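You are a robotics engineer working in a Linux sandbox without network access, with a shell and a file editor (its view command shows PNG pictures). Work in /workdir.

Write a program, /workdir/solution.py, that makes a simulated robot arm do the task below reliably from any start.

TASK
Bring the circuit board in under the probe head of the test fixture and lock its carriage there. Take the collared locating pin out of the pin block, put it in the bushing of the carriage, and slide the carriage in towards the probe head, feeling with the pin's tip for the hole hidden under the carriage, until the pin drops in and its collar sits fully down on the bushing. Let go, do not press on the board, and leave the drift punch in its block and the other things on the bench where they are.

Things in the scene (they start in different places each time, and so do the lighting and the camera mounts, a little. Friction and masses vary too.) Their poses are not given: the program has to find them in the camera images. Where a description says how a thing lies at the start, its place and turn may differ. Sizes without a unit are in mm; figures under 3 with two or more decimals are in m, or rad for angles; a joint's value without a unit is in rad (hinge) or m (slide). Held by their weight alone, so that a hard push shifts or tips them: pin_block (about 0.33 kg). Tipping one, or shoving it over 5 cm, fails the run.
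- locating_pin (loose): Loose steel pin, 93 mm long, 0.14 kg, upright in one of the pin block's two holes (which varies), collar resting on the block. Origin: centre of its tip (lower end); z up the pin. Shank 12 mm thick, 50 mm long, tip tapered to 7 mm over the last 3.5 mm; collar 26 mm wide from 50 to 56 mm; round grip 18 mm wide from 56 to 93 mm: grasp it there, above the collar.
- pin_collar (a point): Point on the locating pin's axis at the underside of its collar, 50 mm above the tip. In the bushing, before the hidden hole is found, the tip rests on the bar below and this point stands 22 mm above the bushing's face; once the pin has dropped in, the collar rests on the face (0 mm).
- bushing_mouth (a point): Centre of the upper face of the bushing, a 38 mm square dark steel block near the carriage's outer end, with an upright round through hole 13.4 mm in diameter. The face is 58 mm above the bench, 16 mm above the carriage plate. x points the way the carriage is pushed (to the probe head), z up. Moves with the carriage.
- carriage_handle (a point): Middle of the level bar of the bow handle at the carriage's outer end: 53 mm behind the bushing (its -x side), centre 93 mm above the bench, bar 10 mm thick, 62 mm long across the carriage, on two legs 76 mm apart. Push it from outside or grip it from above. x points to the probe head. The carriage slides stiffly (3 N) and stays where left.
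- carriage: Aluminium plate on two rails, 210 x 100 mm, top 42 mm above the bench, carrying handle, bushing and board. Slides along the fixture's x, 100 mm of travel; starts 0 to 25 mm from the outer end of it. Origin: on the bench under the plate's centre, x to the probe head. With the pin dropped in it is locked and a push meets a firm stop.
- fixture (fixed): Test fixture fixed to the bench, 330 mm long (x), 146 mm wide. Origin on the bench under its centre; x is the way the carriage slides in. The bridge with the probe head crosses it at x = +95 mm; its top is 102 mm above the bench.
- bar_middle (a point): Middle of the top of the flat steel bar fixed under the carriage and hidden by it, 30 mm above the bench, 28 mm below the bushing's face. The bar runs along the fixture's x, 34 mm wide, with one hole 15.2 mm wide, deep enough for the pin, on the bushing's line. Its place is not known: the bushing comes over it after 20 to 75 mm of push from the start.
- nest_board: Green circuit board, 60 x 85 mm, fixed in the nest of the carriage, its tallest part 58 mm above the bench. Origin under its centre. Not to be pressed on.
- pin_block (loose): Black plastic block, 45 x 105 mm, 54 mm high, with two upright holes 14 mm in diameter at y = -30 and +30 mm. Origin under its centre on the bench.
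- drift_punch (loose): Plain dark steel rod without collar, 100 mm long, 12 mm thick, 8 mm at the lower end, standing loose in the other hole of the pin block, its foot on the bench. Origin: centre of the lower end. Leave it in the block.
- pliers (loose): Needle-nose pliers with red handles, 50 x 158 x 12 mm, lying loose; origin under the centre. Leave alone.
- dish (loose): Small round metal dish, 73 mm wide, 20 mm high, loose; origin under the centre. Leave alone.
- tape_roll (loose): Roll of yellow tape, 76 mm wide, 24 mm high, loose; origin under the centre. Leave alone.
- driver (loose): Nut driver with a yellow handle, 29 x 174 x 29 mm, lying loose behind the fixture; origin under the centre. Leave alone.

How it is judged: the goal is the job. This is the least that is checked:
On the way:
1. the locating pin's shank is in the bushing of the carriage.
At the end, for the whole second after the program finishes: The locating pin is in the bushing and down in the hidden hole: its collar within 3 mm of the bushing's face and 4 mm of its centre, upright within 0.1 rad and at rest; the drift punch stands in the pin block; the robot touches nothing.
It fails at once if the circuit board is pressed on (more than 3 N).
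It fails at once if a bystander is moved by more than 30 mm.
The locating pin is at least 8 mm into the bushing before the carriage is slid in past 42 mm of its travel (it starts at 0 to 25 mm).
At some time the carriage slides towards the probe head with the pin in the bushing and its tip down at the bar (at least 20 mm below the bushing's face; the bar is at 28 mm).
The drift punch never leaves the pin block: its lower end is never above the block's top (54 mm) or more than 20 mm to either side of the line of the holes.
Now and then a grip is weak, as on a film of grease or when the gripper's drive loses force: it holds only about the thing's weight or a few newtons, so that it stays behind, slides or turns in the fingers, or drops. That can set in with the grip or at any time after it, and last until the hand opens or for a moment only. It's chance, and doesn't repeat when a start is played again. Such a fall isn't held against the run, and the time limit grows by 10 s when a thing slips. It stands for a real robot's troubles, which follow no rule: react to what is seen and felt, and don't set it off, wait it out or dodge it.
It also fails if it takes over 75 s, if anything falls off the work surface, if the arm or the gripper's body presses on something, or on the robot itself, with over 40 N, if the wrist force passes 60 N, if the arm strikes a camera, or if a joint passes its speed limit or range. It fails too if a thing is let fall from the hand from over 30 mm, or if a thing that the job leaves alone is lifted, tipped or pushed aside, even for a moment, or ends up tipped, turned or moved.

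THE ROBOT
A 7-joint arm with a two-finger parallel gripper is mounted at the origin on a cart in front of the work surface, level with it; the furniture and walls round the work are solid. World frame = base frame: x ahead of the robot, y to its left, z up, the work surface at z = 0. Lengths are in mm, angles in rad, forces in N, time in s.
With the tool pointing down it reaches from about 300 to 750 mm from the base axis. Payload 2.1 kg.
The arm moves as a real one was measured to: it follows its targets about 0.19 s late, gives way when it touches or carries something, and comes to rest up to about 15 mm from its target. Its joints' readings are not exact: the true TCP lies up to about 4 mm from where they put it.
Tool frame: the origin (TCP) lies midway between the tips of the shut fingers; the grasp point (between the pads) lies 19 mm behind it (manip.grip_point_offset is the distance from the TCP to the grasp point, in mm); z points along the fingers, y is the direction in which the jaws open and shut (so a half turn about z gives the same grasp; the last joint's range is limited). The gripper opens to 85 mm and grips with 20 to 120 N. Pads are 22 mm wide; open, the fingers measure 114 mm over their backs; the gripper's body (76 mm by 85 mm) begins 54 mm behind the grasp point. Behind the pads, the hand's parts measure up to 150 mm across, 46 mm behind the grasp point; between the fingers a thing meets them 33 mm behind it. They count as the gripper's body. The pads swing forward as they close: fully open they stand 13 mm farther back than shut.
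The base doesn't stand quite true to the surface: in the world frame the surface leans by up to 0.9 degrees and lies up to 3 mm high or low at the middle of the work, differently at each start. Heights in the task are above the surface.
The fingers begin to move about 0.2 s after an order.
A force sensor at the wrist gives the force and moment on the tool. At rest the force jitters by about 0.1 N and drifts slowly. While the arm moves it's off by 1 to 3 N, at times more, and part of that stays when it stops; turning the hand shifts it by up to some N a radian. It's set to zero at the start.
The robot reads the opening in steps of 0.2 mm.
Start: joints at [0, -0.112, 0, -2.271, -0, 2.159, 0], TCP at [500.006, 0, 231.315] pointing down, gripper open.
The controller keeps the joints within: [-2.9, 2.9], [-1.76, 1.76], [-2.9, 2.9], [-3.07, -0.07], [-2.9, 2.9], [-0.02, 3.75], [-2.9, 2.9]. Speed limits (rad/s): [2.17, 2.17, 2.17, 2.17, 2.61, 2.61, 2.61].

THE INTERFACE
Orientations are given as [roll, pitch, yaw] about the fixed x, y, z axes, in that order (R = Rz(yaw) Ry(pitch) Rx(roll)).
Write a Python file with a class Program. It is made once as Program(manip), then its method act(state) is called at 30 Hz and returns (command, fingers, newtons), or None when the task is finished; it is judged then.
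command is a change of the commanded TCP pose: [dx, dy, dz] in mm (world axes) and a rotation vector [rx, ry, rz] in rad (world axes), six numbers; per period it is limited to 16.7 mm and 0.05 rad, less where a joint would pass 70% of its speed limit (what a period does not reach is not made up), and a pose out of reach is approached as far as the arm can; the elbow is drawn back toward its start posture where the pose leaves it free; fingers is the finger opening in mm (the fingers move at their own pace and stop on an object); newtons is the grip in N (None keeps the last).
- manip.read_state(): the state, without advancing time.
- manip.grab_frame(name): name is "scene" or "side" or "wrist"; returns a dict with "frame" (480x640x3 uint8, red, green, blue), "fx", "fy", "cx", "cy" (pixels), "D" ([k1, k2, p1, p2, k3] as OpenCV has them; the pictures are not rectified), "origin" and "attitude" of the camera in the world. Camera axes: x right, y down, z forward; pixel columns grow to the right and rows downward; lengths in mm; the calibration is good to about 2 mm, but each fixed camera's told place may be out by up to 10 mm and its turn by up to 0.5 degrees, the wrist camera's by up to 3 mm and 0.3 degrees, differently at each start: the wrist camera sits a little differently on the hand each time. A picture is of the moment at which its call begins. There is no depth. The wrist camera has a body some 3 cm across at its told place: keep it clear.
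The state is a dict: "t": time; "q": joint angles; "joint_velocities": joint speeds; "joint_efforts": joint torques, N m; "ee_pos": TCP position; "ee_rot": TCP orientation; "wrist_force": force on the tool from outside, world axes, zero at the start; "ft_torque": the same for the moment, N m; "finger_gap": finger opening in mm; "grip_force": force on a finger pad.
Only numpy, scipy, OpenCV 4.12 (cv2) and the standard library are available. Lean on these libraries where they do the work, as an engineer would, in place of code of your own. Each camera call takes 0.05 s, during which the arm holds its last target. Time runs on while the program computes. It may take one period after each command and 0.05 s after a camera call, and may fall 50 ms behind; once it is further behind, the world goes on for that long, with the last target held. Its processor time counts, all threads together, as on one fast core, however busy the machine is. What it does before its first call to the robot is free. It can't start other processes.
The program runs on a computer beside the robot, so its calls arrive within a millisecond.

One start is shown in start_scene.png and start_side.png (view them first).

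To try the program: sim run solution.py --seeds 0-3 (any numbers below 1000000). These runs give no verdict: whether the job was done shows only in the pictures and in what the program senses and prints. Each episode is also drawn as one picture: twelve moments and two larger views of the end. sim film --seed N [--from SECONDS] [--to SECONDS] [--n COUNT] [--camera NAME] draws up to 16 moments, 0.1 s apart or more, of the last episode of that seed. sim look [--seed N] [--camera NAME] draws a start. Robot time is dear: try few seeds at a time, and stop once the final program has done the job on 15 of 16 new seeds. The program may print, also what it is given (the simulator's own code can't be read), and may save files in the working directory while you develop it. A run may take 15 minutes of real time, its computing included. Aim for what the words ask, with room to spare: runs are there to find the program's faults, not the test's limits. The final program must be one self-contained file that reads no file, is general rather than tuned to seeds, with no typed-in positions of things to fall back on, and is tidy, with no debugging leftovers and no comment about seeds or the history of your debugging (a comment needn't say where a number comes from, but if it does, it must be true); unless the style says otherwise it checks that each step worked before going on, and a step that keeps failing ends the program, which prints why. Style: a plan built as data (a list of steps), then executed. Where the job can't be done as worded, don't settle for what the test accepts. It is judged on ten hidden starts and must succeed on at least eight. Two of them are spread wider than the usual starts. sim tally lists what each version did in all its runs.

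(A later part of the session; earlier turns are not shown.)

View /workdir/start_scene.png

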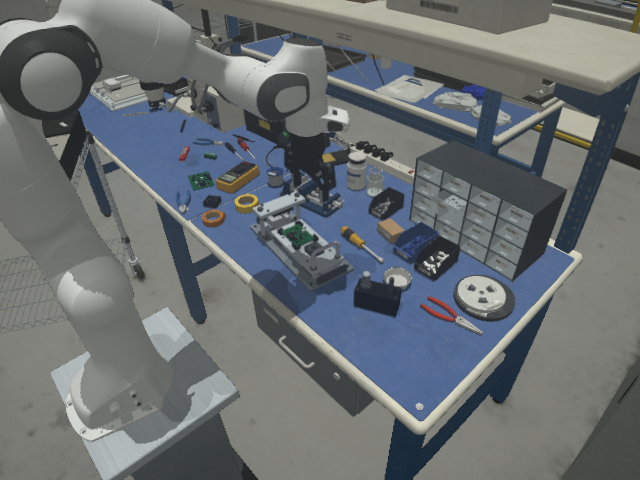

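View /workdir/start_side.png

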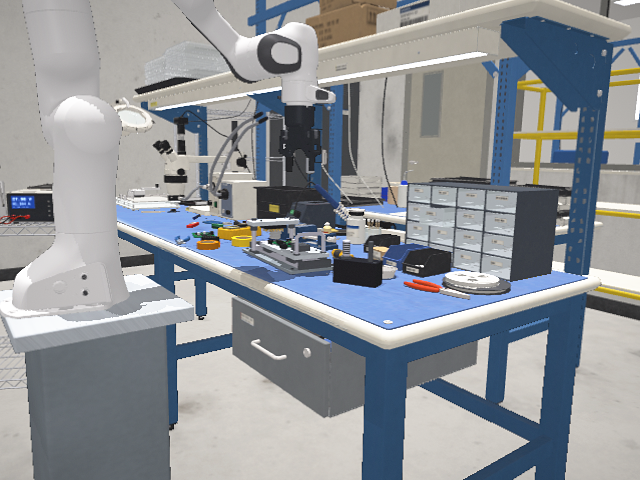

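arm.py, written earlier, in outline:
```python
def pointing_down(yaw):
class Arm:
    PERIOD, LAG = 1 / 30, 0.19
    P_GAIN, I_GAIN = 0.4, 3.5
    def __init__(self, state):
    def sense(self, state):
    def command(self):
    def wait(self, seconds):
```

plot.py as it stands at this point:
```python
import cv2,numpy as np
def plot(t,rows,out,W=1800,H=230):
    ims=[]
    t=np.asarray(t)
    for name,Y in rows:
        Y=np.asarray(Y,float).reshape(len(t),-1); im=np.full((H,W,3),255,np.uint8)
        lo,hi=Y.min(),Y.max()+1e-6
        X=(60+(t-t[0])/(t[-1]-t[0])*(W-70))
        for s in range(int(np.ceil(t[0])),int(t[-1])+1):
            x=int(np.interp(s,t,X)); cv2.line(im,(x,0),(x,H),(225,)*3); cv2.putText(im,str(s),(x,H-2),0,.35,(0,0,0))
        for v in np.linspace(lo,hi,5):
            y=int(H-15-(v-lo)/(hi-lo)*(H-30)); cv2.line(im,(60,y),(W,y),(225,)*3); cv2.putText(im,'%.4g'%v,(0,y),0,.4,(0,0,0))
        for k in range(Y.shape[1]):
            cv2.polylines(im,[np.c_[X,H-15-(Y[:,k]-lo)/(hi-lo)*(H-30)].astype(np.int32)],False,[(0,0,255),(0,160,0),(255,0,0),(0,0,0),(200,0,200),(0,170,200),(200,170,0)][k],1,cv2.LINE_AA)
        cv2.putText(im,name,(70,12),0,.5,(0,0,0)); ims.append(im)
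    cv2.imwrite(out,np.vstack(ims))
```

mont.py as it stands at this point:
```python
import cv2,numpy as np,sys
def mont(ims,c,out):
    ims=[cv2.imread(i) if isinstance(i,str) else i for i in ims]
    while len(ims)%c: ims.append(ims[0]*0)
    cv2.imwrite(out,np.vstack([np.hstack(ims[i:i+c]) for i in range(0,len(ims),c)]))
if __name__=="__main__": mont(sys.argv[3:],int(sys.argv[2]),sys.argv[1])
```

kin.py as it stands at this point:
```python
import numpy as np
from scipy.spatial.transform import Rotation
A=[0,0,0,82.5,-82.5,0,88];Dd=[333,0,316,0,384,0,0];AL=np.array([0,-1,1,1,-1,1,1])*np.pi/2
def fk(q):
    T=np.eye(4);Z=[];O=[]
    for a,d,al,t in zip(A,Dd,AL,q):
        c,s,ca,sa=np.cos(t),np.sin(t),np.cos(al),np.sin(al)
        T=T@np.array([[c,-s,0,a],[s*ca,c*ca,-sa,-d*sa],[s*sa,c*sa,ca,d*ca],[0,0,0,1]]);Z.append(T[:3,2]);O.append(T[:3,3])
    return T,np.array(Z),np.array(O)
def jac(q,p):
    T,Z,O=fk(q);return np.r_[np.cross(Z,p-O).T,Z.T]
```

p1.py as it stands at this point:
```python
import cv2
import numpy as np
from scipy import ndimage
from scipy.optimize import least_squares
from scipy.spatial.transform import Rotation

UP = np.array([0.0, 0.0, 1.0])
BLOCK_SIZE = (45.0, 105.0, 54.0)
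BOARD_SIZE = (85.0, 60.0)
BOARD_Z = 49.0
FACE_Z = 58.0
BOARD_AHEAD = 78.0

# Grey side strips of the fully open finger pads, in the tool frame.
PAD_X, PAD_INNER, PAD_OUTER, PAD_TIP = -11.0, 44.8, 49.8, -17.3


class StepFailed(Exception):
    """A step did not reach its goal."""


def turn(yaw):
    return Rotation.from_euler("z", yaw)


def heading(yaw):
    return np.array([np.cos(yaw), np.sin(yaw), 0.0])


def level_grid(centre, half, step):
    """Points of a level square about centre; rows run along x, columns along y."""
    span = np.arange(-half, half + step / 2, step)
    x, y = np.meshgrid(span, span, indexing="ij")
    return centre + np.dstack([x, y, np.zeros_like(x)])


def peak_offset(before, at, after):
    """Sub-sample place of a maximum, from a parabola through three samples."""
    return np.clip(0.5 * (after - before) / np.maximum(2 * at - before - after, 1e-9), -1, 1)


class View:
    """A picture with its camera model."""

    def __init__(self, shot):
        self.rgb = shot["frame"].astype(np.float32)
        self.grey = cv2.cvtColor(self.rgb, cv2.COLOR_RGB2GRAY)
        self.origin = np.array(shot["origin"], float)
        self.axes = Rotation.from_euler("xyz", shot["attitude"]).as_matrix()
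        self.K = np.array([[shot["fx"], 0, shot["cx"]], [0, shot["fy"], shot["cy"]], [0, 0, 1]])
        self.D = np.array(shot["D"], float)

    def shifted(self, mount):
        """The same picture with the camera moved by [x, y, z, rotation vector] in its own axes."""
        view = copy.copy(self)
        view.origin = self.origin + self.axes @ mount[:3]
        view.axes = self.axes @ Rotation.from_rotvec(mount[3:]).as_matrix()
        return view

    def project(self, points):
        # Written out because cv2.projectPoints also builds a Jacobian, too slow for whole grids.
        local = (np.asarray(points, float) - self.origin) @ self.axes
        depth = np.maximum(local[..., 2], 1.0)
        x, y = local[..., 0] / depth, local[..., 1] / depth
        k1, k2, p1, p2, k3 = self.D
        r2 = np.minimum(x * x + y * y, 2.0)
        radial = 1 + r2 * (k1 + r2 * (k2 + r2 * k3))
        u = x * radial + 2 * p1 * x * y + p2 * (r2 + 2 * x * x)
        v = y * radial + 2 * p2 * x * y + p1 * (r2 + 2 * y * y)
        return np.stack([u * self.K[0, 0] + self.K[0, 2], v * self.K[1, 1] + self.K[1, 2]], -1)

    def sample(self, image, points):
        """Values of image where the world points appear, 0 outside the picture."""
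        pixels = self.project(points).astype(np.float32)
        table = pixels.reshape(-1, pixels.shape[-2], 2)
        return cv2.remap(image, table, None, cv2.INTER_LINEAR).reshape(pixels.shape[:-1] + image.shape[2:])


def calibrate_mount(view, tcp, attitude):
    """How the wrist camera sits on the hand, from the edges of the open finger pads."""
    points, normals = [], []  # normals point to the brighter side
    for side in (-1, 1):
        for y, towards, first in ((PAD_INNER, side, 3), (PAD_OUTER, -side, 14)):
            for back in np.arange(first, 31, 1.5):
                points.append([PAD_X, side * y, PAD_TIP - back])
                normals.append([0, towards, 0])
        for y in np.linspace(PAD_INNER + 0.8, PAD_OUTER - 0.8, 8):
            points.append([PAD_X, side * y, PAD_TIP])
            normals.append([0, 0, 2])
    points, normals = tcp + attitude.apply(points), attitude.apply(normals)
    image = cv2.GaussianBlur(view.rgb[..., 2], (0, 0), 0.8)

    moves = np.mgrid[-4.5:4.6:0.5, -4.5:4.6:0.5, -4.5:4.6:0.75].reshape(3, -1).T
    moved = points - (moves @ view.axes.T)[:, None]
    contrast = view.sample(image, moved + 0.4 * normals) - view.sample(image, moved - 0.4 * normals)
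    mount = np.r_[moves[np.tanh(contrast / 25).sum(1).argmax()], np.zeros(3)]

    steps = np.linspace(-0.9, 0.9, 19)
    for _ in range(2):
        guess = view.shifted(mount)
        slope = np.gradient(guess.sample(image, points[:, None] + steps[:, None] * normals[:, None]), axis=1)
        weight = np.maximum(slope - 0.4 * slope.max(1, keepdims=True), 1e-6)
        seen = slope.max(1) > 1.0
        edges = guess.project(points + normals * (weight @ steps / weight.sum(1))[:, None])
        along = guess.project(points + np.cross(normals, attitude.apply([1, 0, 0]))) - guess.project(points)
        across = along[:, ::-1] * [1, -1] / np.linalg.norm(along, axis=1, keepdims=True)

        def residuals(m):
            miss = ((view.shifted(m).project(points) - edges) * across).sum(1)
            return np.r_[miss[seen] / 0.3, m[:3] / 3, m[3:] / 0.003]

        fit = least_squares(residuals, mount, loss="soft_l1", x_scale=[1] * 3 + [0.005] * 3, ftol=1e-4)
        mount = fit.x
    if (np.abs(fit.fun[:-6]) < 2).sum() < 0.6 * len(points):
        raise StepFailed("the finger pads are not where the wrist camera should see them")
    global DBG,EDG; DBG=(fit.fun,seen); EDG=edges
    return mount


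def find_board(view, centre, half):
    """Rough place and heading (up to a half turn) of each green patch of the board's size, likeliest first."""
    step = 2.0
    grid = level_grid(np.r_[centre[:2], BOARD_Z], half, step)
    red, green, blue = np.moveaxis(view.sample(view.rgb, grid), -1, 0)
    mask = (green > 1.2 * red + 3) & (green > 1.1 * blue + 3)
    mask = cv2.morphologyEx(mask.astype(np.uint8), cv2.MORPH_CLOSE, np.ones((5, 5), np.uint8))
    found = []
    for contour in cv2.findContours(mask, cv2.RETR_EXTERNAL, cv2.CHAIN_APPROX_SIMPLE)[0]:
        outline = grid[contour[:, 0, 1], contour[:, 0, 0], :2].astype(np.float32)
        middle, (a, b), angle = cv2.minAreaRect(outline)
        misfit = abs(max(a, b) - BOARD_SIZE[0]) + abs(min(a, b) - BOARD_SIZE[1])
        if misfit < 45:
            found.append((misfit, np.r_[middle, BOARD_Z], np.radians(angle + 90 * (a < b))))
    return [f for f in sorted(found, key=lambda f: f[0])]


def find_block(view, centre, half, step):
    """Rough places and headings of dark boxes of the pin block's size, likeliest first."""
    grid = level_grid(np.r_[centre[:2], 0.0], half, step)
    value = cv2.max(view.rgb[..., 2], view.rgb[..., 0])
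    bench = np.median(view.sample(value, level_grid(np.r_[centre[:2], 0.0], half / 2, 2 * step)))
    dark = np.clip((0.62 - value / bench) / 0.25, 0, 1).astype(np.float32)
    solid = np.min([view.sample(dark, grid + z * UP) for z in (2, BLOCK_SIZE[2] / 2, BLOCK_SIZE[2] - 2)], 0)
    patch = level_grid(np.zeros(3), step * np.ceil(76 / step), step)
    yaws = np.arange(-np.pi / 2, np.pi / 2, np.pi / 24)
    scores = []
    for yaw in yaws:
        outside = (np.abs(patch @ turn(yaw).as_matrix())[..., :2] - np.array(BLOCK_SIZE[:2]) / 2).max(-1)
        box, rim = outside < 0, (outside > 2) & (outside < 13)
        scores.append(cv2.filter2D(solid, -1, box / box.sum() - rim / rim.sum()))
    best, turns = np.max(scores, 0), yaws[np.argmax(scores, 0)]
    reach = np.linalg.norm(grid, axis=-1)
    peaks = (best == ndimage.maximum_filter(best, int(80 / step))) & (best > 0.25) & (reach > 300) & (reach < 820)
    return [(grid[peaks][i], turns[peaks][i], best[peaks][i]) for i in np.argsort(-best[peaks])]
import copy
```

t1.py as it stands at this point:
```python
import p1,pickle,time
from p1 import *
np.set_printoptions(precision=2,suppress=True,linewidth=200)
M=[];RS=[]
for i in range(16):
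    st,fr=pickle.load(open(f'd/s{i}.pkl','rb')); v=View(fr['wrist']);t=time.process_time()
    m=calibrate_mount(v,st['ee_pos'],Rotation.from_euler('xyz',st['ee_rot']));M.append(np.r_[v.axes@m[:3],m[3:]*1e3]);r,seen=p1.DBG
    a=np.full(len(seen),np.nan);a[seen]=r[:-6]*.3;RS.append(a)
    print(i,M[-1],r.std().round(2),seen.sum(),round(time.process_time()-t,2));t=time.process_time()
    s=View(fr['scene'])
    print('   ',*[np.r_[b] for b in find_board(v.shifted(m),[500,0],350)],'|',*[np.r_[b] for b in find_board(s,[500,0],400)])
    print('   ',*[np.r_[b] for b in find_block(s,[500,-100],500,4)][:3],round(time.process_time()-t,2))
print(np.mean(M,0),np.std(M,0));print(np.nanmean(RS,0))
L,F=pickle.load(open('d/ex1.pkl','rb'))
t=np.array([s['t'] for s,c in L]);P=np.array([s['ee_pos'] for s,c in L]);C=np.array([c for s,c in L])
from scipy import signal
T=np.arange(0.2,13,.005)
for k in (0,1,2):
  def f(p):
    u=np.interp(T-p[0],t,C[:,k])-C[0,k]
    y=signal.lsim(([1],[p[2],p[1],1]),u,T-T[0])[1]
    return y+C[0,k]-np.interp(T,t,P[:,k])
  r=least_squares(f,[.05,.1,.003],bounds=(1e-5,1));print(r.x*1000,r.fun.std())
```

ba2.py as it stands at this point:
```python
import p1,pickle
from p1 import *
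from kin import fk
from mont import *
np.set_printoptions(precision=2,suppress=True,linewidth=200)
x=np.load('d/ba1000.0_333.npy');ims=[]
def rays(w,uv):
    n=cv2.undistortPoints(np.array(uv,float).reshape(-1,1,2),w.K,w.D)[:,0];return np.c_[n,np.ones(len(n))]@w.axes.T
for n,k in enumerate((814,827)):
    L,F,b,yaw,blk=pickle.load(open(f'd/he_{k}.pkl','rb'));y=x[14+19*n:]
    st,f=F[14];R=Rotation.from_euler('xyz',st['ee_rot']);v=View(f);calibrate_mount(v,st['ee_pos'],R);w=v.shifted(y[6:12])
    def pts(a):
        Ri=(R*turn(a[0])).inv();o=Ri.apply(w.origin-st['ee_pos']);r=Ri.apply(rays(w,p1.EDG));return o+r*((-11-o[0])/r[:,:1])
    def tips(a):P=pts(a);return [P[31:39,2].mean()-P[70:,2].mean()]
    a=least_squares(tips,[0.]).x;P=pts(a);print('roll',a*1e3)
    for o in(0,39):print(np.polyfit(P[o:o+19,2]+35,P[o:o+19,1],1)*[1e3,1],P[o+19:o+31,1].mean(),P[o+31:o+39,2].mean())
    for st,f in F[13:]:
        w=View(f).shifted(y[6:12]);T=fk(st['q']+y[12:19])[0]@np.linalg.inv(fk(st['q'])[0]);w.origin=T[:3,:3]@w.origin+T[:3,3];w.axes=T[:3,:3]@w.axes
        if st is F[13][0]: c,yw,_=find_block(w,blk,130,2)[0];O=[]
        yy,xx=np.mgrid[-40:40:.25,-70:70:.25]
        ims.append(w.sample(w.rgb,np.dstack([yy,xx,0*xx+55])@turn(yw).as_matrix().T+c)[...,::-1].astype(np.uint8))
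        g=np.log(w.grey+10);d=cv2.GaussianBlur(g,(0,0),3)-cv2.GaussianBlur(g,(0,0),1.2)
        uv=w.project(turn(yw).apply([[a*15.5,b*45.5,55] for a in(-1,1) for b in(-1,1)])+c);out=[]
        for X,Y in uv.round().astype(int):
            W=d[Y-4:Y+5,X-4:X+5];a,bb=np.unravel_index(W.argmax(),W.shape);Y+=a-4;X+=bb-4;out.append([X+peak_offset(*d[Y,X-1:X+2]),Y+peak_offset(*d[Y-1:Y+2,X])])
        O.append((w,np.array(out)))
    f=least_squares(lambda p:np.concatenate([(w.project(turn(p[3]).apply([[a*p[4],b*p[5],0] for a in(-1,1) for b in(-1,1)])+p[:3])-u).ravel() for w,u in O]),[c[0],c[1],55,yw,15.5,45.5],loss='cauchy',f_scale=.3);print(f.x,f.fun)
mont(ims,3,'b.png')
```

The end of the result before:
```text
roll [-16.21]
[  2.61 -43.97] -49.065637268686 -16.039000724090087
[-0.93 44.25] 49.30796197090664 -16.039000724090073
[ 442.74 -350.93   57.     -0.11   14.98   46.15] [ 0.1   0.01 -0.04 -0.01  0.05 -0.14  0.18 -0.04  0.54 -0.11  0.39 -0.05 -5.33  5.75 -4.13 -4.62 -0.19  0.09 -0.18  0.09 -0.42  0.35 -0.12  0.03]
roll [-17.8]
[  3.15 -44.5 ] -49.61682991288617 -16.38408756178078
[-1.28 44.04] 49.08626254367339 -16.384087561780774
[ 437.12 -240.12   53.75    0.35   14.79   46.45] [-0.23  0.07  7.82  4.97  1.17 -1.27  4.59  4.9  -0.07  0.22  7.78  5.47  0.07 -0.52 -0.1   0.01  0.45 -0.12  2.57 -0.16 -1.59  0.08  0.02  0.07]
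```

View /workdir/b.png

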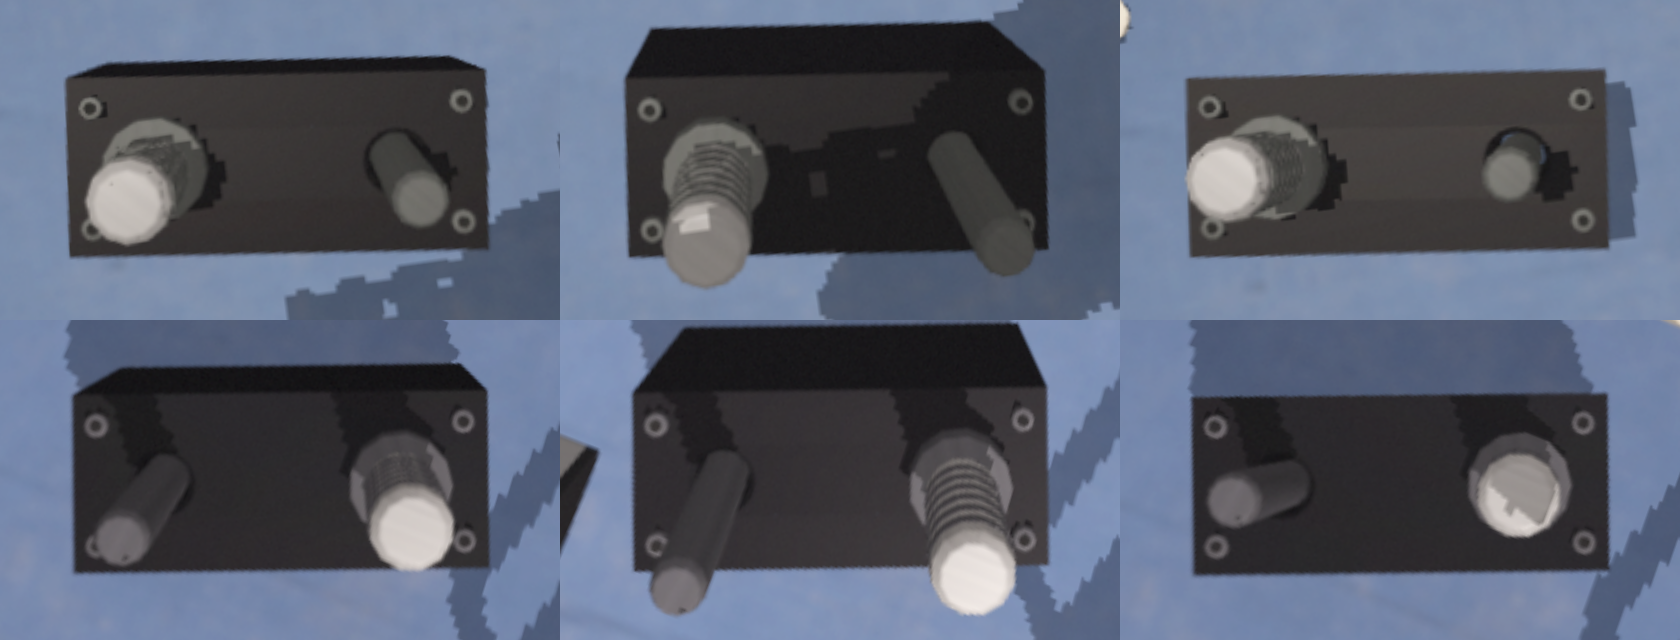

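```bash
cd /workdir; cat > solution.py <<'E'
"""Lock the test fixture's carriage under the probe head with the locating pin.

The pin is taken from its block and stood in the bushing, its tip on the hidden bar. The carriage is
then pushed in by its handle, the tip riding on the bar under the pin's weight, until the pin drops
into the hole and the push meets a firm stop. A light touch on its top proves that it is fully down.
Lengths are in mm, angles in rad, forces in N.
"""
import copy
from collections import Counter, deque, namedtuple

import cv2
import numpy as np
from scipy import ndimage
from scipy.optimize import least_squares
from scipy.spatial.transform import Rotation

UP = np.array([0.0, 0.0, 1.0])

# Sizes of the things.
PIN_LENGTH, SHANK_LENGTH, GRIP_WIDTH = 93.0, 50.0, 18.0
BLOCK_SIZE, HOLE_Y = (45.0, 105.0, 54.0), 30.0
BOARD_SIZE, BOARD_Z, BOARD_AHEAD = (85.0, 60.0), 46.0, 82.0
FACE_Z, BAR_DEPTH = 58.0, 28.0
HANDLE_BEHIND, HANDLE_Z = 53.0, 93.0

# Small round marks on the things, as (x, y, z, look); each has a twin at -y.
SOCKET, SPOT, RING = range(3)
CARRIAGE_MARKS = [(-14, 14, 1.5, SOCKET), (14, 14, 1.5, SOCKET),  # from the bushing's mouth
                  (-21, 36, -15.1, SOCKET), (100.9, 36, -15.1, SOCKET),
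                  (44.4, 25, -13.5, SPOT), (119.4, 25, -13.5, SPOT)]
BLOCK_MARKS = [(-15, 46, 1.0, RING), (15, 46, 1.0, RING)]  # from the middle of the block's top

# Grey side strips of the fully open finger pads, in the tool frame.
PAD_X, PAD_INNER, PAD_OUTER, PAD_TIP, PAD_SPLAY = -11.0, 44.16, 49.23, -16.2, 0.002

HANG = 60.0  # from the TCP down to the tip of the held pin
LOOK_Z = 140.0  # TCP heights above the bench
TRAVEL_Z = 190.0
CLEAR_OPENING = 42.0

Pose = namedtuple("Pose", "pos yaw")


class StepFailed(Exception):
    """A step did not reach its goal."""


# ---------------------------------------------------------------- geometry

def turn(yaw):
    return Rotation.from_euler("z", yaw)


def heading(yaw):
    return np.array([np.cos(yaw), np.sin(yaw), 0.0])


def pointing_down(yaw):
    return Rotation.from_euler("xyz", [np.pi, 0, yaw])


def jaws_along(yaw):
    """The hand pointing down with its jaws opening along a heading, turned as little as may be."""
    return pointing_down(yaw % np.pi - np.pi / 2)


def level_grid(centre, half, step):
    """Points of a level square about centre; rows run along x, columns along y."""
    count = round(half / step)
    x, y = step * np.mgrid[-count:count + 1, -count:count + 1]
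    return centre + np.dstack([x, y, np.zeros_like(x)])


# ---------------------------------------------------------------- seeing

class View:
    """A picture with its camera model."""

    def __init__(self, shot):
        self.rgb = shot["frame"].astype(np.float32)
        self.grey = cv2.cvtColor(self.rgb, cv2.COLOR_RGB2GRAY)
        self.origin = np.array(shot["origin"], float)
        self.axes = Rotation.from_euler("xyz", shot["attitude"]).as_matrix()
        self.K = np.array([[shot["fx"], 0, shot["cx"]], [0, shot["fy"], shot["cy"]], [0, 0, 1]])
        self.D = np.array(shot["D"], float)

    def shifted(self, mount):
        """The same picture with the camera moved by [x, y, z, rotation vector] in its own axes."""
        view = copy.copy(self)
        view.origin = self.origin + self.axes @ mount[:3]
        view.axes = self.axes @ Rotation.from_rotvec(mount[3:]).as_matrix()
        return view

    def project(self, points):
        # Written out because cv2.projectPoints also builds a Jacobian, which is slow for whole grids.
        local = (np.asarray(points, float) - self.origin) @ self.axes
        depth = np.maximum(local[..., 2], 1.0)
        x, y = local[..., 0] / depth, local[..., 1] / depth
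        k1, k2, p1, p2, k3 = self.D
        r2 = np.minimum(x * x + y * y, 2.0)
        radial = 1 + r2 * (k1 + r2 * (k2 + r2 * k3))
        u = x * radial + 2 * p1 * x * y + p2 * (r2 + 2 * x * x)
        v = y * radial + 2 * p2 * x * y + p1 * (r2 + 2 * y * y)
        return np.stack([u * self.K[0, 0] + self.K[0, 2], v * self.K[1, 1] + self.K[1, 2]], -1)

    def sample(self, image, points):
        """Values of image where the world points appear, 0 outside the picture."""
        pixels = self.project(points).astype(np.float32)
        table = pixels.reshape(-1, pixels.shape[-2], 2)
        return cv2.remap(image, table, None, cv2.INTER_LINEAR).reshape(pixels.shape[:-1] + image.shape[2:])


def calibrate_mount(view, tcp, attitude):
    """How the wrist camera sits on the hand, from the edges of the open finger pads."""
    points, normals = [], []  # a normal points to the brighter side and sets how far to search
    for side in (-1, 1):
        for y, towards, first in ((PAD_INNER, side, 3), (PAD_OUTER, -side, 14)):
            for back in np.arange(first, 31, 1.5):
                points.append([PAD_X, side * (y + PAD_SPLAY * back), PAD_TIP - back])
                normals.append([0, towards, 0])
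        for y in np.linspace(PAD_INNER + 0.8, PAD_OUTER - 0.8, 8):
            points.append([PAD_X, side * y, PAD_TIP])
            normals.append([0, 0, 2])
    at_tip = np.array(normals)[:, 2] > 0
    points, normals = tcp + attitude.apply(points), attitude.apply(normals)
    lengthwise = np.cross(normals, attitude.apply([1, 0, 0]))
    blue = cv2.GaussianBlur(view.rgb[..., 2], (0, 0), 0.8)

    moves = np.mgrid[-6:6.1:0.5, -6:6.1:0.6, -6:6.1:0.8].reshape(3, -1).T
    moved = points - (moves @ view.axes.T)[:, None]
    contrast = view.sample(blue, moved + 0.4 * normals) - view.sample(blue, moved - 0.4 * normals)
    mount = np.r_[moves[np.tanh(contrast / 25).sum(1).argmax()], np.zeros(3)]

    def residuals(m, edges, across, seen):
        miss = ((view.shifted(m).project(points) - edges) * across).sum(1)
        return np.r_[miss * seen / 0.3, m[:3] / 3, m[3:] / 0.003]

    steps = np.linspace(-0.9, 0.9, 19)
    for _ in range(2):
        guess = view.shifted(mount)
        slope = np.gradient(guess.sample(blue, points[:, None] + steps[:, None] * normals[:, None]), axis=1)
        weight = np.maximum(slope - 0.4 * slope.max(1, keepdims=True), 1e-6)
        seen = slope.max(1) > 1.0
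        edges = guess.project(points + normals * (weight @ steps / weight.sum(1))[:, None])
        along = guess.project(points + lengthwise) - guess.project(points)
        across = along[:, ::-1] * [1, -1] / np.linalg.norm(along, axis=1, keepdims=True)
        fit = least_squares(residuals, mount, args=(edges, across, seen), loss="soft_l1",
                            x_scale=np.repeat([1, 0.005], 3), ftol=1e-4)
        mount = fit.x
    matched = seen & (np.abs(fit.fun[:-6]) < 2.5)
    if matched.mean() < 0.7 or matched[at_tip].mean() < 0.4:
        raise StepFailed("the wrist camera does not show the finger pads clearly")
    return mount


def find_boards(view, centre, half):
    """Rough poses (up to a half turn) of green patches of the board's size, likeliest first."""
    grid = level_grid(np.r_[centre[:2], BOARD_Z], half, 2.0)
    red, green, blue = np.moveaxis(view.sample(view.rgb, grid), -1, 0)
    mask = (green > 1.2 * red + 3) & (green > 1.1 * blue + 3)
    mask = cv2.morphologyEx(mask.astype(np.uint8), cv2.MORPH_CLOSE, np.ones((5, 5), np.uint8))
    found = []
    for contour in cv2.findContours(mask, cv2.RETR_EXTERNAL, cv2.CHAIN_APPROX_SIMPLE)[0]:
        outline = grid[contour[:, 0, 1], contour[:, 0, 0], :2].astype(np.float32)
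        middle, (a, b), angle = cv2.minAreaRect(outline)
        misfit = abs(max(a, b) - BOARD_SIZE[0]) + abs(min(a, b) - BOARD_SIZE[1])
        if misfit < 30:
            found.append((misfit, Pose(np.r_[middle, BOARD_Z], np.radians(angle + 90 * (a < b)))))
    return [pose for _, pose in sorted(found, key=lambda f: f[0])]


def find_blocks(view, centre, half, step):
    """Rough poses of the tops of dark boxes of the pin block's size within reach, likeliest first."""
    foot = np.r_[centre[:2], 0.0]
    grid = level_grid(foot, half, step)
    value = np.maximum(view.rgb[..., 2], view.rgb[..., 0])
    bench = np.percentile(view.sample(value, level_grid(foot, min(half, 250), 2 * step)), 60)
    dark = np.clip((0.62 - value / max(bench, 1.0)) / 0.25, 0, 1).astype(np.float32)
    solid = np.min([view.sample(dark, grid + z * UP) for z in np.linspace(2, BLOCK_SIZE[2] - 2, 3)], 0)
    patch = level_grid(np.zeros(3), 76, step)
    yaws = np.arange(-np.pi / 2, np.pi / 2, np.pi / 24)
    scores = []
    for yaw in yaws:
        outside = (np.abs(patch @ turn(yaw).as_matrix())[..., :2] - np.array(BLOCK_SIZE[:2]) / 2).max(-1)
        box, rim = outside < 0, (outside > 2) & (outside < 13)
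        scores.append(cv2.filter2D(solid, -1, box / box.sum() - rim / rim.sum()))
    best, turns = np.max(scores, 0), yaws[np.argmax(scores, 0)]
    reach = np.linalg.norm(grid, axis=-1)
    peaks = (best == ndimage.maximum_filter(best, int(80 / step))) & (best > 0.25) & (reach > 300) & (reach < 820)
    return [Pose(grid[peaks][i] + BLOCK_SIZE[2] * UP, turns[peaks][i]) for i in np.argsort(-best[peaks])]


def mark_template(look, step):
    radius = np.linalg.norm(level_grid(np.zeros(3), 3.5 if look == RING else 2.0, step), axis=-1)
    bright = {SOCKET: radius > 1.4, SPOT: radius < 1.4, RING: (radius > 1.4) & (radius < 2.8)}[look]
    return cv2.GaussianBlur(bright.astype(np.float32), (0, 0), 0.4 / step)


def fit_marks(view, marks, guess, slack):
    """Refine a pose, known to about slack mm, by the thing's marks: (pose, share of the marks that agree)."""
    step, window = 0.5, 5
    marks = np.array([(x, side * y, z, look) for x, y, z, look in marks for side in (-1, 1)])
    model = turn(guess.yaw).apply(marks[:, :3])
    pivot = model.mean(0)
    grids = [level_grid(guess.pos + point, slack + 16, step) for point in model]
    maps = []
    for grid, look in zip(grids, marks[:, 3]):
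        template = mark_template(look, step)
        patch = view.sample(view.grey, grid)
        match = cv2.matchTemplate(np.log(patch + 10), template, cv2.TM_CCOEFF_NORMED)
        maps.append(np.pad(match, len(template) // 2) * ndimage.minimum_filter(patch > 0, len(template)))

    # Let the marks vote for a shift and a turn, then take each mark's own peak near there.
    middle, reach = len(maps[0]) // 2, round(slack / step)
    votes = [ndimage.maximum_filter(np.maximum(m, 0) ** 2, 4) for m in maps]
    choices = []
    for yaw in np.arange(-0.13, 0.131, 0.013):
        places = middle + np.round((turn(yaw).apply(model - pivot) + pivot - model)[:, :2] / step).astype(int)
        total = sum(v[i - reach:i + reach + 1, j - reach:j + reach + 1] for v, (i, j) in zip(votes, places))
        choices.append((total.max(), places + np.unravel_index(total.argmax(), total.shape) - reach))
    seen, spots = [], []
    for point, grid, match, (i, j) in zip(model, grids, maps, max(choices, key=lambda c: c[0])[1]):
        near = np.s_[i - window:i + window + 1, j - window:j + window + 1]
        weight = np.maximum(match[near] - 0.75 * match[near].max(), 0)
        if match[near].max() > 0.55:
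            seen.append(point)
            spots.append(np.tensordot(weight, grid[near]) / weight.sum())
    if len(seen) < 3:
        return guess, 0.0
    pixels = view.project(spots)

    def residuals(p):  # shift and rotation vector; the thing stands nearly level at nearly the guessed height
        placed = guess.pos + p[:3] + Rotation.from_rotvec(p[3:]).apply(seen)
        return np.r_[(view.project(placed) - pixels).ravel() / 0.3, p[2] / 4, p[3:5] / 0.01]

    fit = least_squares(residuals, np.zeros(6), loss="soft_l1", x_scale=np.repeat([1, 0.02], 3), ftol=1e-5)
    agree = np.linalg.norm(fit.fun[:-3].reshape(-1, 2), axis=1) < 3.5
    return Pose(guess.pos + fit.x[:3], guess.yaw + fit.x[5]), agree.sum() / len(marks)


def carriage_by_board(view, board):
    """Pose of the bushing's mouth from the board's rough pose, or None if the marks do not bear it out."""
    guesses = [Pose(board.pos - BOARD_AHEAD * heading(yaw) + (FACE_Z - BOARD_Z) * UP, yaw)
               for yaw in (board.yaw, board.yaw + np.pi)]
    pose, share = max((fit_marks(view, CARRIAGE_MARKS, g, 12) for g in guesses), key=lambda f: f[1])
    return pose if share > 0.55 else None


def pin_brightness(view, hole):
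    """How bright it is where the collar and the top of a pin standing in a hole of the block would be."""
    patch = level_grid(np.zeros(3), 12, 1.0)
    radius = np.linalg.norm(patch, axis=-1)
    collar = view.sample(view.grey, hole + 6 * UP + patch)[radius < 12]
    top = view.sample(view.rgb[..., 0], hole + (PIN_LENGTH - SHANK_LENGTH) * UP + patch)[radius < 7]
    return np.percentile(collar, 25), np.median(top)


# ---------------------------------------------------------------- moving

class Arm:
    """Leads the measured pose along a goal pose. Motions are generators that yield once a period."""

    PERIOD, LAG = 1 / 30, 0.19
    P_GAIN, I_GAIN = 0.3, 2.5
    LINKS = [(0, 333, 0), (0, 0, -1), (0, 316, 1), (82.5, 0, 1), (-82.5, 384, -1), (0, 0, 1), (88, 0, 1)]
    # Empirical model of how far the target must lead for the joints to break loose (SI units).
    JOINT_FRICTION = 0.8 * np.array([0.3, 0.72, 0.3, 1.1, 1.0, 0.9, 0.37])
    JOINT_STIFFNESS = np.diag([40, 30, 50, 25, 35, 25, 10])
    TOOL_STIFFNESS = np.diag([400, 400, 400, 15, 15, 15])
    TO_SI = np.repeat([0.001, 1.0], 3)

    def __init__(self, state):
        self.readings = deque(maxlen=8)
        self.tare_force = np.zeros(3)
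        self.sense(state)
        self.goal, self.goal_attitude = self.pos, self.attitude
        self.sent, self.sent_attitude = self.pos, self.attitude
        self.trail = deque([(self.time, self.goal, self.goal_attitude)])
        self.trim = np.zeros(6)
        self.sliding = np.zeros(7)  # which way each joint is being led, -1 to 1
        self.give = np.zeros(3)  # mm by which the goal gives way to 1 N, along each world axis
        self.opening, self.grip = 85.0, 60.0

    def sense(self, state):
        self.time, self.q, self.gap = state["t"], state["q"], state["finger_gap"]
        self.pos = np.array(state["ee_pos"], float)
        self.attitude = Rotation.from_euler("xyz", state["ee_rot"])
        self.readings.append(np.array(state["wrist_force"], float))
        self.force = np.mean(list(self.readings)[-2:], 0) - self.tare_force

    def tare(self):
        self.tare_force = np.mean(self.readings, 0)
        self.force = np.zeros(3)

    def jacobian(self):
        axes, origin, columns = np.eye(3), np.zeros(3), []
        twists = [(quarters * np.pi / 2, q) for (_, _, quarters), q in zip(self.LINKS, self.q)]
        for (a, d, _), twist in zip(self.LINKS, Rotation.from_euler("XZ", twists).as_matrix()):
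            origin = origin + axes @ ([a, 0, 0] + d * twist[:, 2])
            axes = axes @ twist
            columns.append(np.r_[np.cross(axes[:, 2], self.pos - origin), axes[:, 2]] * self.TO_SI)
        return np.array(columns).T

    def friction_lead(self, motion):
        """Offset of the target that overcomes the joints' friction for a wanted small motion."""
        jacobian = self.jacobian()
        self.sliding = np.clip(self.sliding + np.linalg.pinv(jacobian) @ (motion * self.TO_SI) / 0.001, -1, 1)
        stiffness = self.JOINT_STIFFNESS + jacobian.T @ self.TOOL_STIFFNESS @ jacobian
        return jacobian @ np.linalg.solve(stiffness, self.JOINT_FRICTION * self.sliding) / self.TO_SI

    def command(self):
        """This period's order: the goal, plus what makes up for friction and the error that is left."""
        _, last, last_attitude = self.trail[-1]
        advance = np.r_[self.goal - last, (self.goal_attitude * last_attitude.inv()).as_rotvec()]
        self.trail.append((self.time, self.goal, self.goal_attitude))
        while self.trail[1][0] < self.time - self.LAG + self.PERIOD / 2:
            self.trail.popleft()
        _, due, due_attitude = self.trail[0]
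        error = np.r_[due + self.give * self.force - self.pos, (due_attitude * self.attitude.inv()).as_rotvec()]
        limit = np.repeat([4.0, 0.015], 3)
        error = np.clip(error, -limit, limit) / (1 + np.linalg.norm(advance[:3]) ** 2 / 9)
        self.trim = np.clip(self.trim + self.I_GAIN * self.PERIOD * error, -7 * limit, 7 * limit)
        lead = self.trim + self.P_GAIN * error + self.friction_lead(advance + 1.0 * self.PERIOD * error)
        shift = self.goal + lead[:3] - self.sent
        spin = (Rotation.from_rotvec(lead[3:]) * self.goal_attitude * self.sent_attitude.inv()).as_rotvec()
        shift *= 16 / max(16, np.linalg.norm(shift))
        spin *= 0.045 / max(0.045, np.linalg.norm(spin))
        self.sent = self.sent + shift
        self.sent_attitude = Rotation.from_rotvec(spin) * self.sent_attitude
        return np.r_[shift, spin].tolist(), self.opening, self.grip

    def wait(self, seconds):
        for _ in range(round(seconds / self.PERIOD)):
            yield

    def move(self, pos, attitude=None, speed=200.0):
        start, start_attitude = self.goal, self.goal_attitude
        spin = np.zeros(3) if attitude is None else (attitude * start_attitude.inv()).as_rotvec()
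        seconds = 0.35 + max(np.linalg.norm(pos - start) / speed, np.linalg.norm(spin) / 0.7)
        for u in np.linspace(0, 1, round(seconds / self.PERIOD) + 1)[1:]:
            share = u * u * (3 - 2 * u)
            self.goal = start + share * (pos - start)
            self.goal_attitude = Rotation.from_rotvec(share * spin) * start_attitude
            yield

    def settle(self, within=0.8, timeout=1.5):
        """Wait until the TCP has stayed near the goal for a moment."""
        calm = 0
        for _ in self.wait(timeout):
            calm = calm + 1 if np.linalg.norm(self.pos - self.goal) < within else 0
            if calm > 6:
                return
            yield
        if np.linalg.norm(self.pos - self.goal) > within + 4:
            raise StepFailed("the arm did not reach its goal")

    def feel(self, direction, distance, speed, force):
        """Creep along direction; True if it is resisted by force before the TCP has gone distance."""
        start, start_trim = self.goal, self.trim
        for _ in self.wait(distance / speed + 3.0):
            if -self.force @ direction > force:
                self.stop_pushing(direction, start_trim)
                return True
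            if (self.pos - start) @ direction >= distance:
                break
            if (self.goal - self.pos) @ direction < speed * self.LAG + 4:
                self.goal = self.goal + speed * self.PERIOD * direction
            yield
        return False

    def stop_pushing(self, direction, free_trim):
        """Make the place reached the goal along direction, and drop the lead built up against it."""
        self.goal = self.goal + direction * ((self.pos - self.goal) @ direction)
        self.trail = deque([(self.time, self.goal, self.goal_attitude)])
        self.trim = self.trim + np.r_[direction * ((free_trim - self.trim)[:3] @ direction), np.zeros(3)]

    def fingers(self, opening):
        """Order an opening and wait until the fingers have stopped."""
        self.opening = opening
        yield from self.wait(0.3)
        gaps = deque(maxlen=5)
        for _ in self.wait(1.5):
            gaps.append(self.gap)
            if len(gaps) == gaps.maxlen and np.ptp(gaps) < 0.3:
                return
            yield


# ---------------------------------------------------------------- the job

Step = namedtuple("Step", "name action fall_back_to tries")


class Program:
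    def __init__(self, manip):
        self.manip = manip
        self.arm = Arm(manip.read_state())
        self.home = self.arm.pos
        self.mount = np.zeros(6)
        self.scene = None
        self.bushing = None  # pose of the bushing's mouth
        self.block = None  # pose of the pin block's top
        self.hole = None  # mouth of the block's hole that the pin stands in
        plan = [
            Step("survey", self.survey, "survey", 3),
            Step("find carriage", self.find_carriage, "survey", 3),
            Step("measure bushing", self.measure_bushing, "find carriage", 3),
            Step("find block", self.find_block, "survey", 3),
            Step("find pin", self.find_pin, "find pin", 3),
            Step("grasp pin", self.grasp_pin, "find pin", 3),
            Step("lift pin", self.lift_pin, "find pin", 4),
            Step("carry pin", self.carry_pin, "find pin", 3),
            Step("insert pin", self.insert_pin, "carry pin", 4),
            Step("let go", self.let_go, "let go", 2),
            Step("slide carriage", self.slide_carriage, "slide carriage", 2),
            Step("check pin is down", self.check_pin_down, "slide carriage", 3),
            Step("withdraw", self.withdraw, "withdraw", 2),
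        ]
        self.running = self.execute(plan)

    def act(self, state):
        self.arm.sense(state)
        finished = next(self.running, True)
        return None if finished else self.arm.command()

    def execute(self, plan):
        names = [step.name for step in plan]
        failures = Counter()
        index = 0
        while index < len(plan):
            step = plan[index]
            self.arm.give = np.zeros(3)
            try:
                yield from step.action()
                index += 1
            except StepFailed as failure:
                failures[step.name] += 1
                print(f"{self.arm.time:.1f} s: '{step.name}' failed: {failure}")
                if failures[step.name] >= step.tries:
                    print(f"Giving up: '{step.name}' keeps failing.")
                    return
                index = names.index(step.fall_back_to)
        print(f"{self.arm.time:.1f} s: done, the carriage is locked.")

    # Helpers of the steps.

    def wrist_view(self):
        return View(self.manip.grab_frame("wrist")).shifted(self.mount)

    def rise(self, z):
        if self.arm.goal[2] < z - 1:
            yield from self.arm.move(np.r_[self.arm.goal[:2], z], speed=120)

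    def look_from(self, pos, attitude):
        """Take a wrist picture from pos with the hand open."""
        yield from self.rise(min(pos[2], LOOK_Z))
        self.arm.opening = 85.0
        yield from self.arm.move(pos, attitude)
        yield from self.arm.wait(0.4)
        return self.wrist_view()

    # The steps.

    def survey(self):
        arm = self.arm
        if self.scene is not None:  # a repeat: try with something else behind the fingers
            yield from self.look_from(self.home - [0, 60, 0], pointing_down(0))
        arm.sense(self.manip.read_state())
        view = View(self.manip.grab_frame("wrist"))
        self.scene = View(self.manip.grab_frame("scene"))
        self.mount = calibrate_mount(view, arm.pos, arm.attitude)

    def find_carriage(self):
        for place in [None] + find_boards(self.scene, self.home, 400)[:2]:
            if place is None:
                view = self.wrist_view()
            else:
                view = yield from self.look_from(np.r_[place.pos[:2], TRAVEL_Z], jaws_along(place.yaw))
            for board in find_boards(view, self.arm.pos, 300):
                found = carriage_by_board(view, board)
                if found:
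                    self.bushing = found
                    return
        raise StepFailed("no carriage with a green board is in sight")

    def measure_bushing(self):
        """Measure the bushing from about where the hand will work, so that the arm's errors cancel."""
        attitude = jaws_along(self.bushing.yaw)
        for aside in (12, 45):
            above = self.bushing.pos + (LOOK_Z - FACE_Z) * UP + attitude.apply([aside, 0, 0])
            view = yield from self.look_from(above, attitude)
            pose, share = fit_marks(view, CARRIAGE_MARKS, self.bushing, 14)
            if share > 0.4:
                self.bushing = pose
                return
        raise StepFailed("the bushing is not where it was expected")

    def find_block(self):
        attitude = jaws_along(self.bushing.yaw)
        for rough in find_blocks(self.scene, self.home, 560, 4.0)[:3]:
            view = yield from self.look_from(np.r_[rough.pos[:2], TRAVEL_Z - 20], attitude)
            for guess in find_blocks(view, rough.pos, 130, 2.0)[:1] + [rough]:
                pose, share = fit_marks(view, BLOCK_MARKS, guess, 20)
                if share > 0.7:
                    self.block = pose
                    return
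        raise StepFailed("the pin block is not in sight")

    def find_pin(self):
        attitude = jaws_along(self.bushing.yaw)
        if self.hole is not None:
            yield from self.arm.fingers(CLEAR_OPENING)
            yield from self.look_from(np.r_[self.block.pos[:2], TRAVEL_Z - 20], attitude)
        view = self.wrist_view()
        sides = [np.array([0, y, 0]) for y in (-HOLE_Y, HOLE_Y)]
        looks = [np.prod(pin_brightness(view, self.block.pos + turn(self.block.yaw).apply(s))) for s in sides]
        if max(looks) < 1.8 * min(looks):
            raise StepFailed("the pin is not in the block")
        side = sides[np.argmax(looks)]
        hole = self.block.pos + turn(self.block.yaw).apply(side)
        view = yield from self.look_from(hole + 62 * UP + attitude.apply([8, 0, 0]), attitude)
        pose, share = fit_marks(view, BLOCK_MARKS, self.block, 12)
        if share > 0.7:
            self.block = pose
        self.hole = self.block.pos + turn(self.block.yaw).apply(side)

    def grasp_pin(self):
        arm = self.arm
        arm.opening = CLEAR_OPENING
        yield from arm.move(self.hole + 56 * UP, speed=40)
        yield from arm.wait(0.2)
        arm.tare()
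        for _ in arm.move(self.hole + (HANG - SHANK_LENGTH) * UP, speed=45):
            if arm.force[2] > 5:
                raise StepFailed("the fingers met something on the way down")
            yield
        yield from arm.settle()
        arm.tare()
        arm.give = np.array([0.7, 0.7, 0.0])
        yield from arm.fingers(24.0)
        yield from arm.fingers(0.0)
        if abs(arm.gap - GRIP_WIDTH) > 2.5:
            raise StepFailed(f"the fingers stopped at {arm.gap:.1f} mm, not on the pin's grip")

    def lift_pin(self):
        arm = self.arm
        arm.give = np.array([0.7, 0.7, 0.0])
        yield from arm.move(arm.goal + (SHANK_LENGTH + 5) * UP, speed=35)
        arm.give = np.zeros(3)
        yield from self.rise(TRAVEL_Z)
        if abs(arm.gap - GRIP_WIDTH) > 2.5:
            raise StepFailed("the pin slipped out of the fingers")

    def carry_pin(self):
        arm = self.arm
        yield from self.rise(TRAVEL_Z)
        yield from arm.move(np.r_[self.bushing.pos[:2], TRAVEL_Z], jaws_along(self.bushing.yaw))
        if abs(arm.gap - GRIP_WIDTH) > 2.5:
            raise StepFailed("the pin slipped out of the fingers")
        self.wrist_view()

    def insert_pin(self):
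        arm = self.arm
        yield from arm.move(self.bushing.pos + (HANG + 12) * UP, speed=60)
        yield from arm.settle()
        self.wrist_view()
        arm.tare()
        arm.give = np.array([0.5, 0.5, 0.0])
        yield from arm.feel(-UP, 12 + BAR_DEPTH + 8, 18, 5)
        depth = self.bushing.pos[2] + HANG - arm.pos[2]
        print("depth", depth)
        if depth < BAR_DEPTH - 5:
            raise StepFailed(f"the pin stopped {depth:.1f} mm into the bushing")

    def let_go(self):
        arm = self.arm
        arm.give = np.array([0.5, 0.5, 0.0])
        yield from arm.wait(0.2)
        yield from arm.fingers(36.0)
        if arm.gap < 30:
            raise StepFailed("the fingers did not open")
        yield from self.rise(self.bushing.pos[2] + LOOK_Z - FACE_Z)

    def slide_carriage(self):
        arm = self.arm
        yield from self.measure_bushing()
        ahead = heading(self.bushing.yaw)
        start = self.bushing.pos - (HANDLE_BEHIND + 28) * ahead + (HANDLE_Z - FACE_Z - 16) * UP
        arm.opening = 0.0
        yield from arm.move(np.r_[start[:2], arm.goal[2]], speed=120)
        yield from arm.move(start, speed=80)
        yield from arm.settle(2.0)
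        arm.tare()
        stopped = yield from arm.feel(ahead, 120, 20, 12)
        reached = (arm.pos - self.bushing.pos) @ ahead + HANDLE_BEHIND + 17
        print("pushed", reached)
        self.bushing = Pose(self.bushing.pos + reached * ahead, self.bushing.yaw)
        yield from arm.move(arm.goal - 8 * ahead, speed=40)
        yield from arm.wait(0.2)
        if not stopped:
            raise StepFailed("the carriage met no stop")

    def check_pin_down(self):
        arm = self.arm
        yield from self.measure_bushing()
        top = self.bushing.pos + (PIN_LENGTH - SHANK_LENGTH) * UP
        arm.opening = 0.0
        yield from arm.move(top + 30 * UP, speed=30)
        yield from arm.settle(1.5)
        arm.tare()
        touched = yield from arm.feel(-UP, 35, 18, 4)
        proud = arm.pos[2] - top[2]
        print("proud", proud)
        yield from self.rise(top[2] + 40)
        if not touched or abs(proud) > 2.5:
            raise StepFailed(f"the pin's top is {proud:.1f} mm from its seated height")

    def withdraw(self):
        yield from self.rise(TRAVEL_Z)
        yield from self.arm.settle(3.0)
E
cat > dbg_tail.py <<'E'

import pickle
np.set_printoptions(precision=2,suppress=True,linewidth=200)
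_P=Program;_fm=fit_marks
def fit_marks(v,m,g,s):
    r=_fm(v,m,g,s);print('   fit',len(m),r[0].pos,round(r[0].yaw,3),'d',r[0].pos-g.pos,round(r[1],2));return r
class _M:
    def __init__(s,m): s.m=m;s.fr=[]
    def read_state(s): return s.m.read_state()
    def grab_frame(s,n):
        st=s.m.read_state();f=s.m.grab_frame(n);s.fr.append((n,st,f));return f
class Program(_P):
    def __init__(s,m): s.log=[];s.marks=[];super().__init__(_M(m))
    def execute(s,plan):
        def w(st):
            def f():
                s.marks.append((round(s.arm.time,1),st.name));return st.action()
            return st._replace(action=f)
        return super().execute([w(p) for p in plan])
    def act(s,st):
        try: r=super().act(st)
        except Exception:
            import traceback;print(traceback.format_exc());r=None
        a=s.arm;s.log.append((dict(st),a.trail[0][1],a.sent-a.goal,(a.attitude*a.trail[0][2].inv()).as_rotvec()))
        if r is None or (st['t']>74.5 and not hasattr(s,'sv')):
            s.sv=1;k='%d'%(s.scene.origin[2]*100);print('KEY',k,s.mount[:3],s.mount[3:]*1e3,' '.join('%s@%s'%(n.replace(' ','_'),t) for t,n in s.marks));pickle.dump((s.log,s.manip.fr,s.marks,s.mount),open(f'd/r{k}.pkl','wb'))
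        return r
E
cat > go.sh <<'E'
cat solution.py dbg_tail.py $2 > dev.py; sim run dev.py --seeds $1
E
cat > show.py <<'E'
import pickle,sys,numpy as np
from plot import *; from mont import *
L,F,M,m=pickle.load(open(f'd/r{sys.argv[1]}.pkl','rb'))
if len(sys.argv)>2: L=[l for l in L if float(sys.argv[2])<l[0]['t']<float(sys.argv[3])]
t=[s[0]['t'] for s in L];P=np.array([s[0]['ee_pos'] for s in L]);G=np.array([s[1] for s in L])
plot(t,[('z',P[:,2]),('err',np.clip(P-G,-5,5)),('lead',[s[2] for s in L]),('rot',np.clip([s[3] for s in L],-.02,.02)),('F',[s[0]['wrist_force'] for s in L]),('gap,grip',[(s[0]['finger_gap'],s[0]['grip_force']) for s in L])],'a.png',H=200)
mont([cv2.resize(f['frame'][...,::-1],None,fx=.75,fy=.75,interpolation=cv2.INTER_AREA) for n,s,f in F],4,'b.png')
E
cat > t2.py <<'E'
import pickle,time
from solution import *
np.set_printoptions(precision=2,suppress=True,linewidth=200)
for i in range(16):
    st,fr=pickle.load(open(f'd/s{i}.pkl','rb')); v=View(fr['wrist']);t=time.process_time()
    m=calibrate_mount(v,st['ee_pos'],Rotation.from_euler('xyz',st['ee_rot']));v=v.shifted(m)
    b=find_boards(v,[500,0],300)[0];p=carriage_by_board(v,b)
    print(i,m[:3],m[3:]*1e3,p,p and fit_marks(v,CARRIAGE_MARKS,p,10)[1],round(time.process_time()-t,2))
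for k in (814,827):
    L,F,b,yaw,blk=pickle.load(open(f'd/he_{k}.pkl','rb'))
    for st,f in F[13:]:
        v=View(f);v=v.shifted(calibrate_mount(v,st['ee_pos'],Rotation.from_euler('xyz',st['ee_rot'])));g=find_blocks(v,blk,130,2.)[0];p,s=fit_marks(v,BLOCK_MARKS,g,20);print(g,p,s,[pin_brightness(v,p.pos+turn(p.yaw).apply([0,y,0])) for y in(-30,30)])
from kin import jac
a=Arm(st);print(abs(a.jacobian()-jac(st['q'],st['ee_pos'])*a.TO_SI[:,None]).max())
E
python3 t2.py
```

```text
0 [-3.02 -1.31  1.51] [-0.09  2.73  1.46] Pose(pos=array([ 512.35, -138.92,   62.54]), yaw=np.float64(1.2837549071315928)) 1.0 0.14
1 [ 0.29 -0.87  1.31] [-0.77  0.16  0.52] Pose(pos=array([495.23,  51.23,  59.13]), yaw=np.float64(1.8062426301095553)) 1.0 0.09
2 [-1.96 -1.75  0.2 ] [-1.67 -1.81 -3.52] Pose(pos=array([473.33,  14.01,  59.03]), yaw=np.float64(1.3260381279579248)) 1.0 0.08
3 [-1.92  0.19  2.27] [-0.75  1.31  1.58] Pose(pos=array([550.56,  30.3 ,  57.61]), yaw=np.float64(1.5987658219750776)) 1.0 0.09
4 [-1.14  1.44 -1.75] [-1.61 -1.03  9.17] Pose(pos=array([511.34,  42.37,  62.08]), yaw=np.float64(1.3140464301571082)) 1.0 0.08
5 [-2.73  2.61  0.64] [-1.05  1.58 -3.06] Pose(pos=array([514.57, -46.67,  58.8 ]), yaw=np.float64(1.4344441981361598)) 1.0 0.08
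6 [-2.75 -0.26  3.24] [-0.55  0.97  1.03] Pose(pos=array([501.88,  -1.84,  61.88]), yaw=np.float64(1.4850968208603692)) 1.0 0.08
7 [-0.44  0.16  1.84] [ 0.24 -2.    3.54] Pose(pos=array([491.82, -29.51,  59.41]), yaw=np.float64(1.4005855985351978)) 1.0 0.08
8 [-0.52 -0.53  1.6 ] [-0.96 -1.78 -3.25] Pose(pos=array([492.68,  58.49,  58.49]), yaw=np.float64(1.7158727022726679)) 1.0 0.08
9 [-2.93 -0.39  2.19] [-5.42 -0.1  -2.14] Pose(pos=array([532.95,  76.01,  57.56]), yaw=np.float64(1.7108763495848223)) 1.0 0.08
10 [-0.   -1.06 -0.72] [-2.12  1.31  0.84] Pose(pos=array([453.6 , -64.28,  62.01]), yaw=np.float64(1.358471107841851)) 1.0 0.08
11 [-2.19 -1.62 -0.35] [-0.82 -3.01 -2.83] Pose(pos=array([501.68, -57.58,  57.28]), yaw=np.float64(1.2911713143682118)) 1.0 0.08
12 [-1.86  0.82  3.27] [-0.59  2.01 -1.94] Pose(pos=array([450.06, -37.5 ,  60.09]), yaw=np.float64(1.3751952125857307)) 1.0 0.08
13 [-3.01 -0.56  2.57] [-4.57 -1.55 -2.05] Pose(pos=array([525.46, -84.95,  59.73]), yaw=np.float64(1.4220047971638676)) 1.0 0.08
14 [-2.64 -1.45  1.33] [-4.44  0.95 -0.7 ] Pose(pos=array([503.9 ,  44.78,  57.71]), yaw=np.float64(1.7575095390972246)) 1.0 0.09
15 [0.68 0.46 3.26] [ 0.12  1.61 -1.09] Pose(pos=array([465.36,  24.96,  57.11]), yaw=np.float64(1.2991503936086048)) 1.0 0.09
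Pose(pos=array([ 440., -352.,   54.]), yaw=np.float64(-0.1308996938995739)) Pose(pos=array([ 440.03, -352.33,   56.92]), yaw=np.float64(-0.12002161171250067)) 0.75 [(np.float32(73.26669), np.float32(197.0)), (np.float32(48.53067), np.float32(95.45117))]
Pose(pos=array([ 440., -352.,   54.]), yaw=np.float64(-0.1308996938995739)) Pose(pos=array([ 440.32, -352.73,   56.38]), yaw=np.float64(-0.11996700406271674)) 0.75 [(np.float32(78.35783), np.float32(131.36523)), (np.float32(27.01691), np.float32(72.09375))]
Pose(pos=array([ 440., -352.,   54.]), yaw=np.float64(-0.1308996938995739)) Pose(pos=array([ 439.44, -352.37,   57.45]), yaw=np.float64(-0.12109255346813258)) 0.75 [(np.float32(72.19385), np.float32(206.96875)), (np.float32(56.820786), np.float32(100.75))]
Pose(pos=array([ 436., -242.,   54.]), yaw=np.float64(0.39269908169872525)) Pose(pos=array([ 437.1 , -241.22,   53.99]), yaw=np.float64(0.3920676917432592)) 0.75 [(np.float32(41.192657), np.float32(95.546875)), (np.float32(70.747215), np.float32(212.25))]
Pose(pos=array([ 436., -242.,   54.]), yaw=np.float64(0.39269908169872525)) Pose(pos=array([ 437.16, -241.66,   53.77]), yaw=np.float64(0.3902271918754614)) 1.0 [(np.float32(47.284386), np.float32(117.890625)), (np.float32(76.70071), np.float32(233.12695))]
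Pose(pos=array([ 436., -240.,   54.]), yaw=np.float64(0.39269908169872525)) Pose(pos=array([ 436.75, -241.34,   54.41]), yaw=np.float64(0.3891542315092322)) 1.0 [(np.float32(39.045235), np.float32(96.36914)), (np.float32(104.16049), np.float32(154.46289))]
2.220446049250313e-16
```

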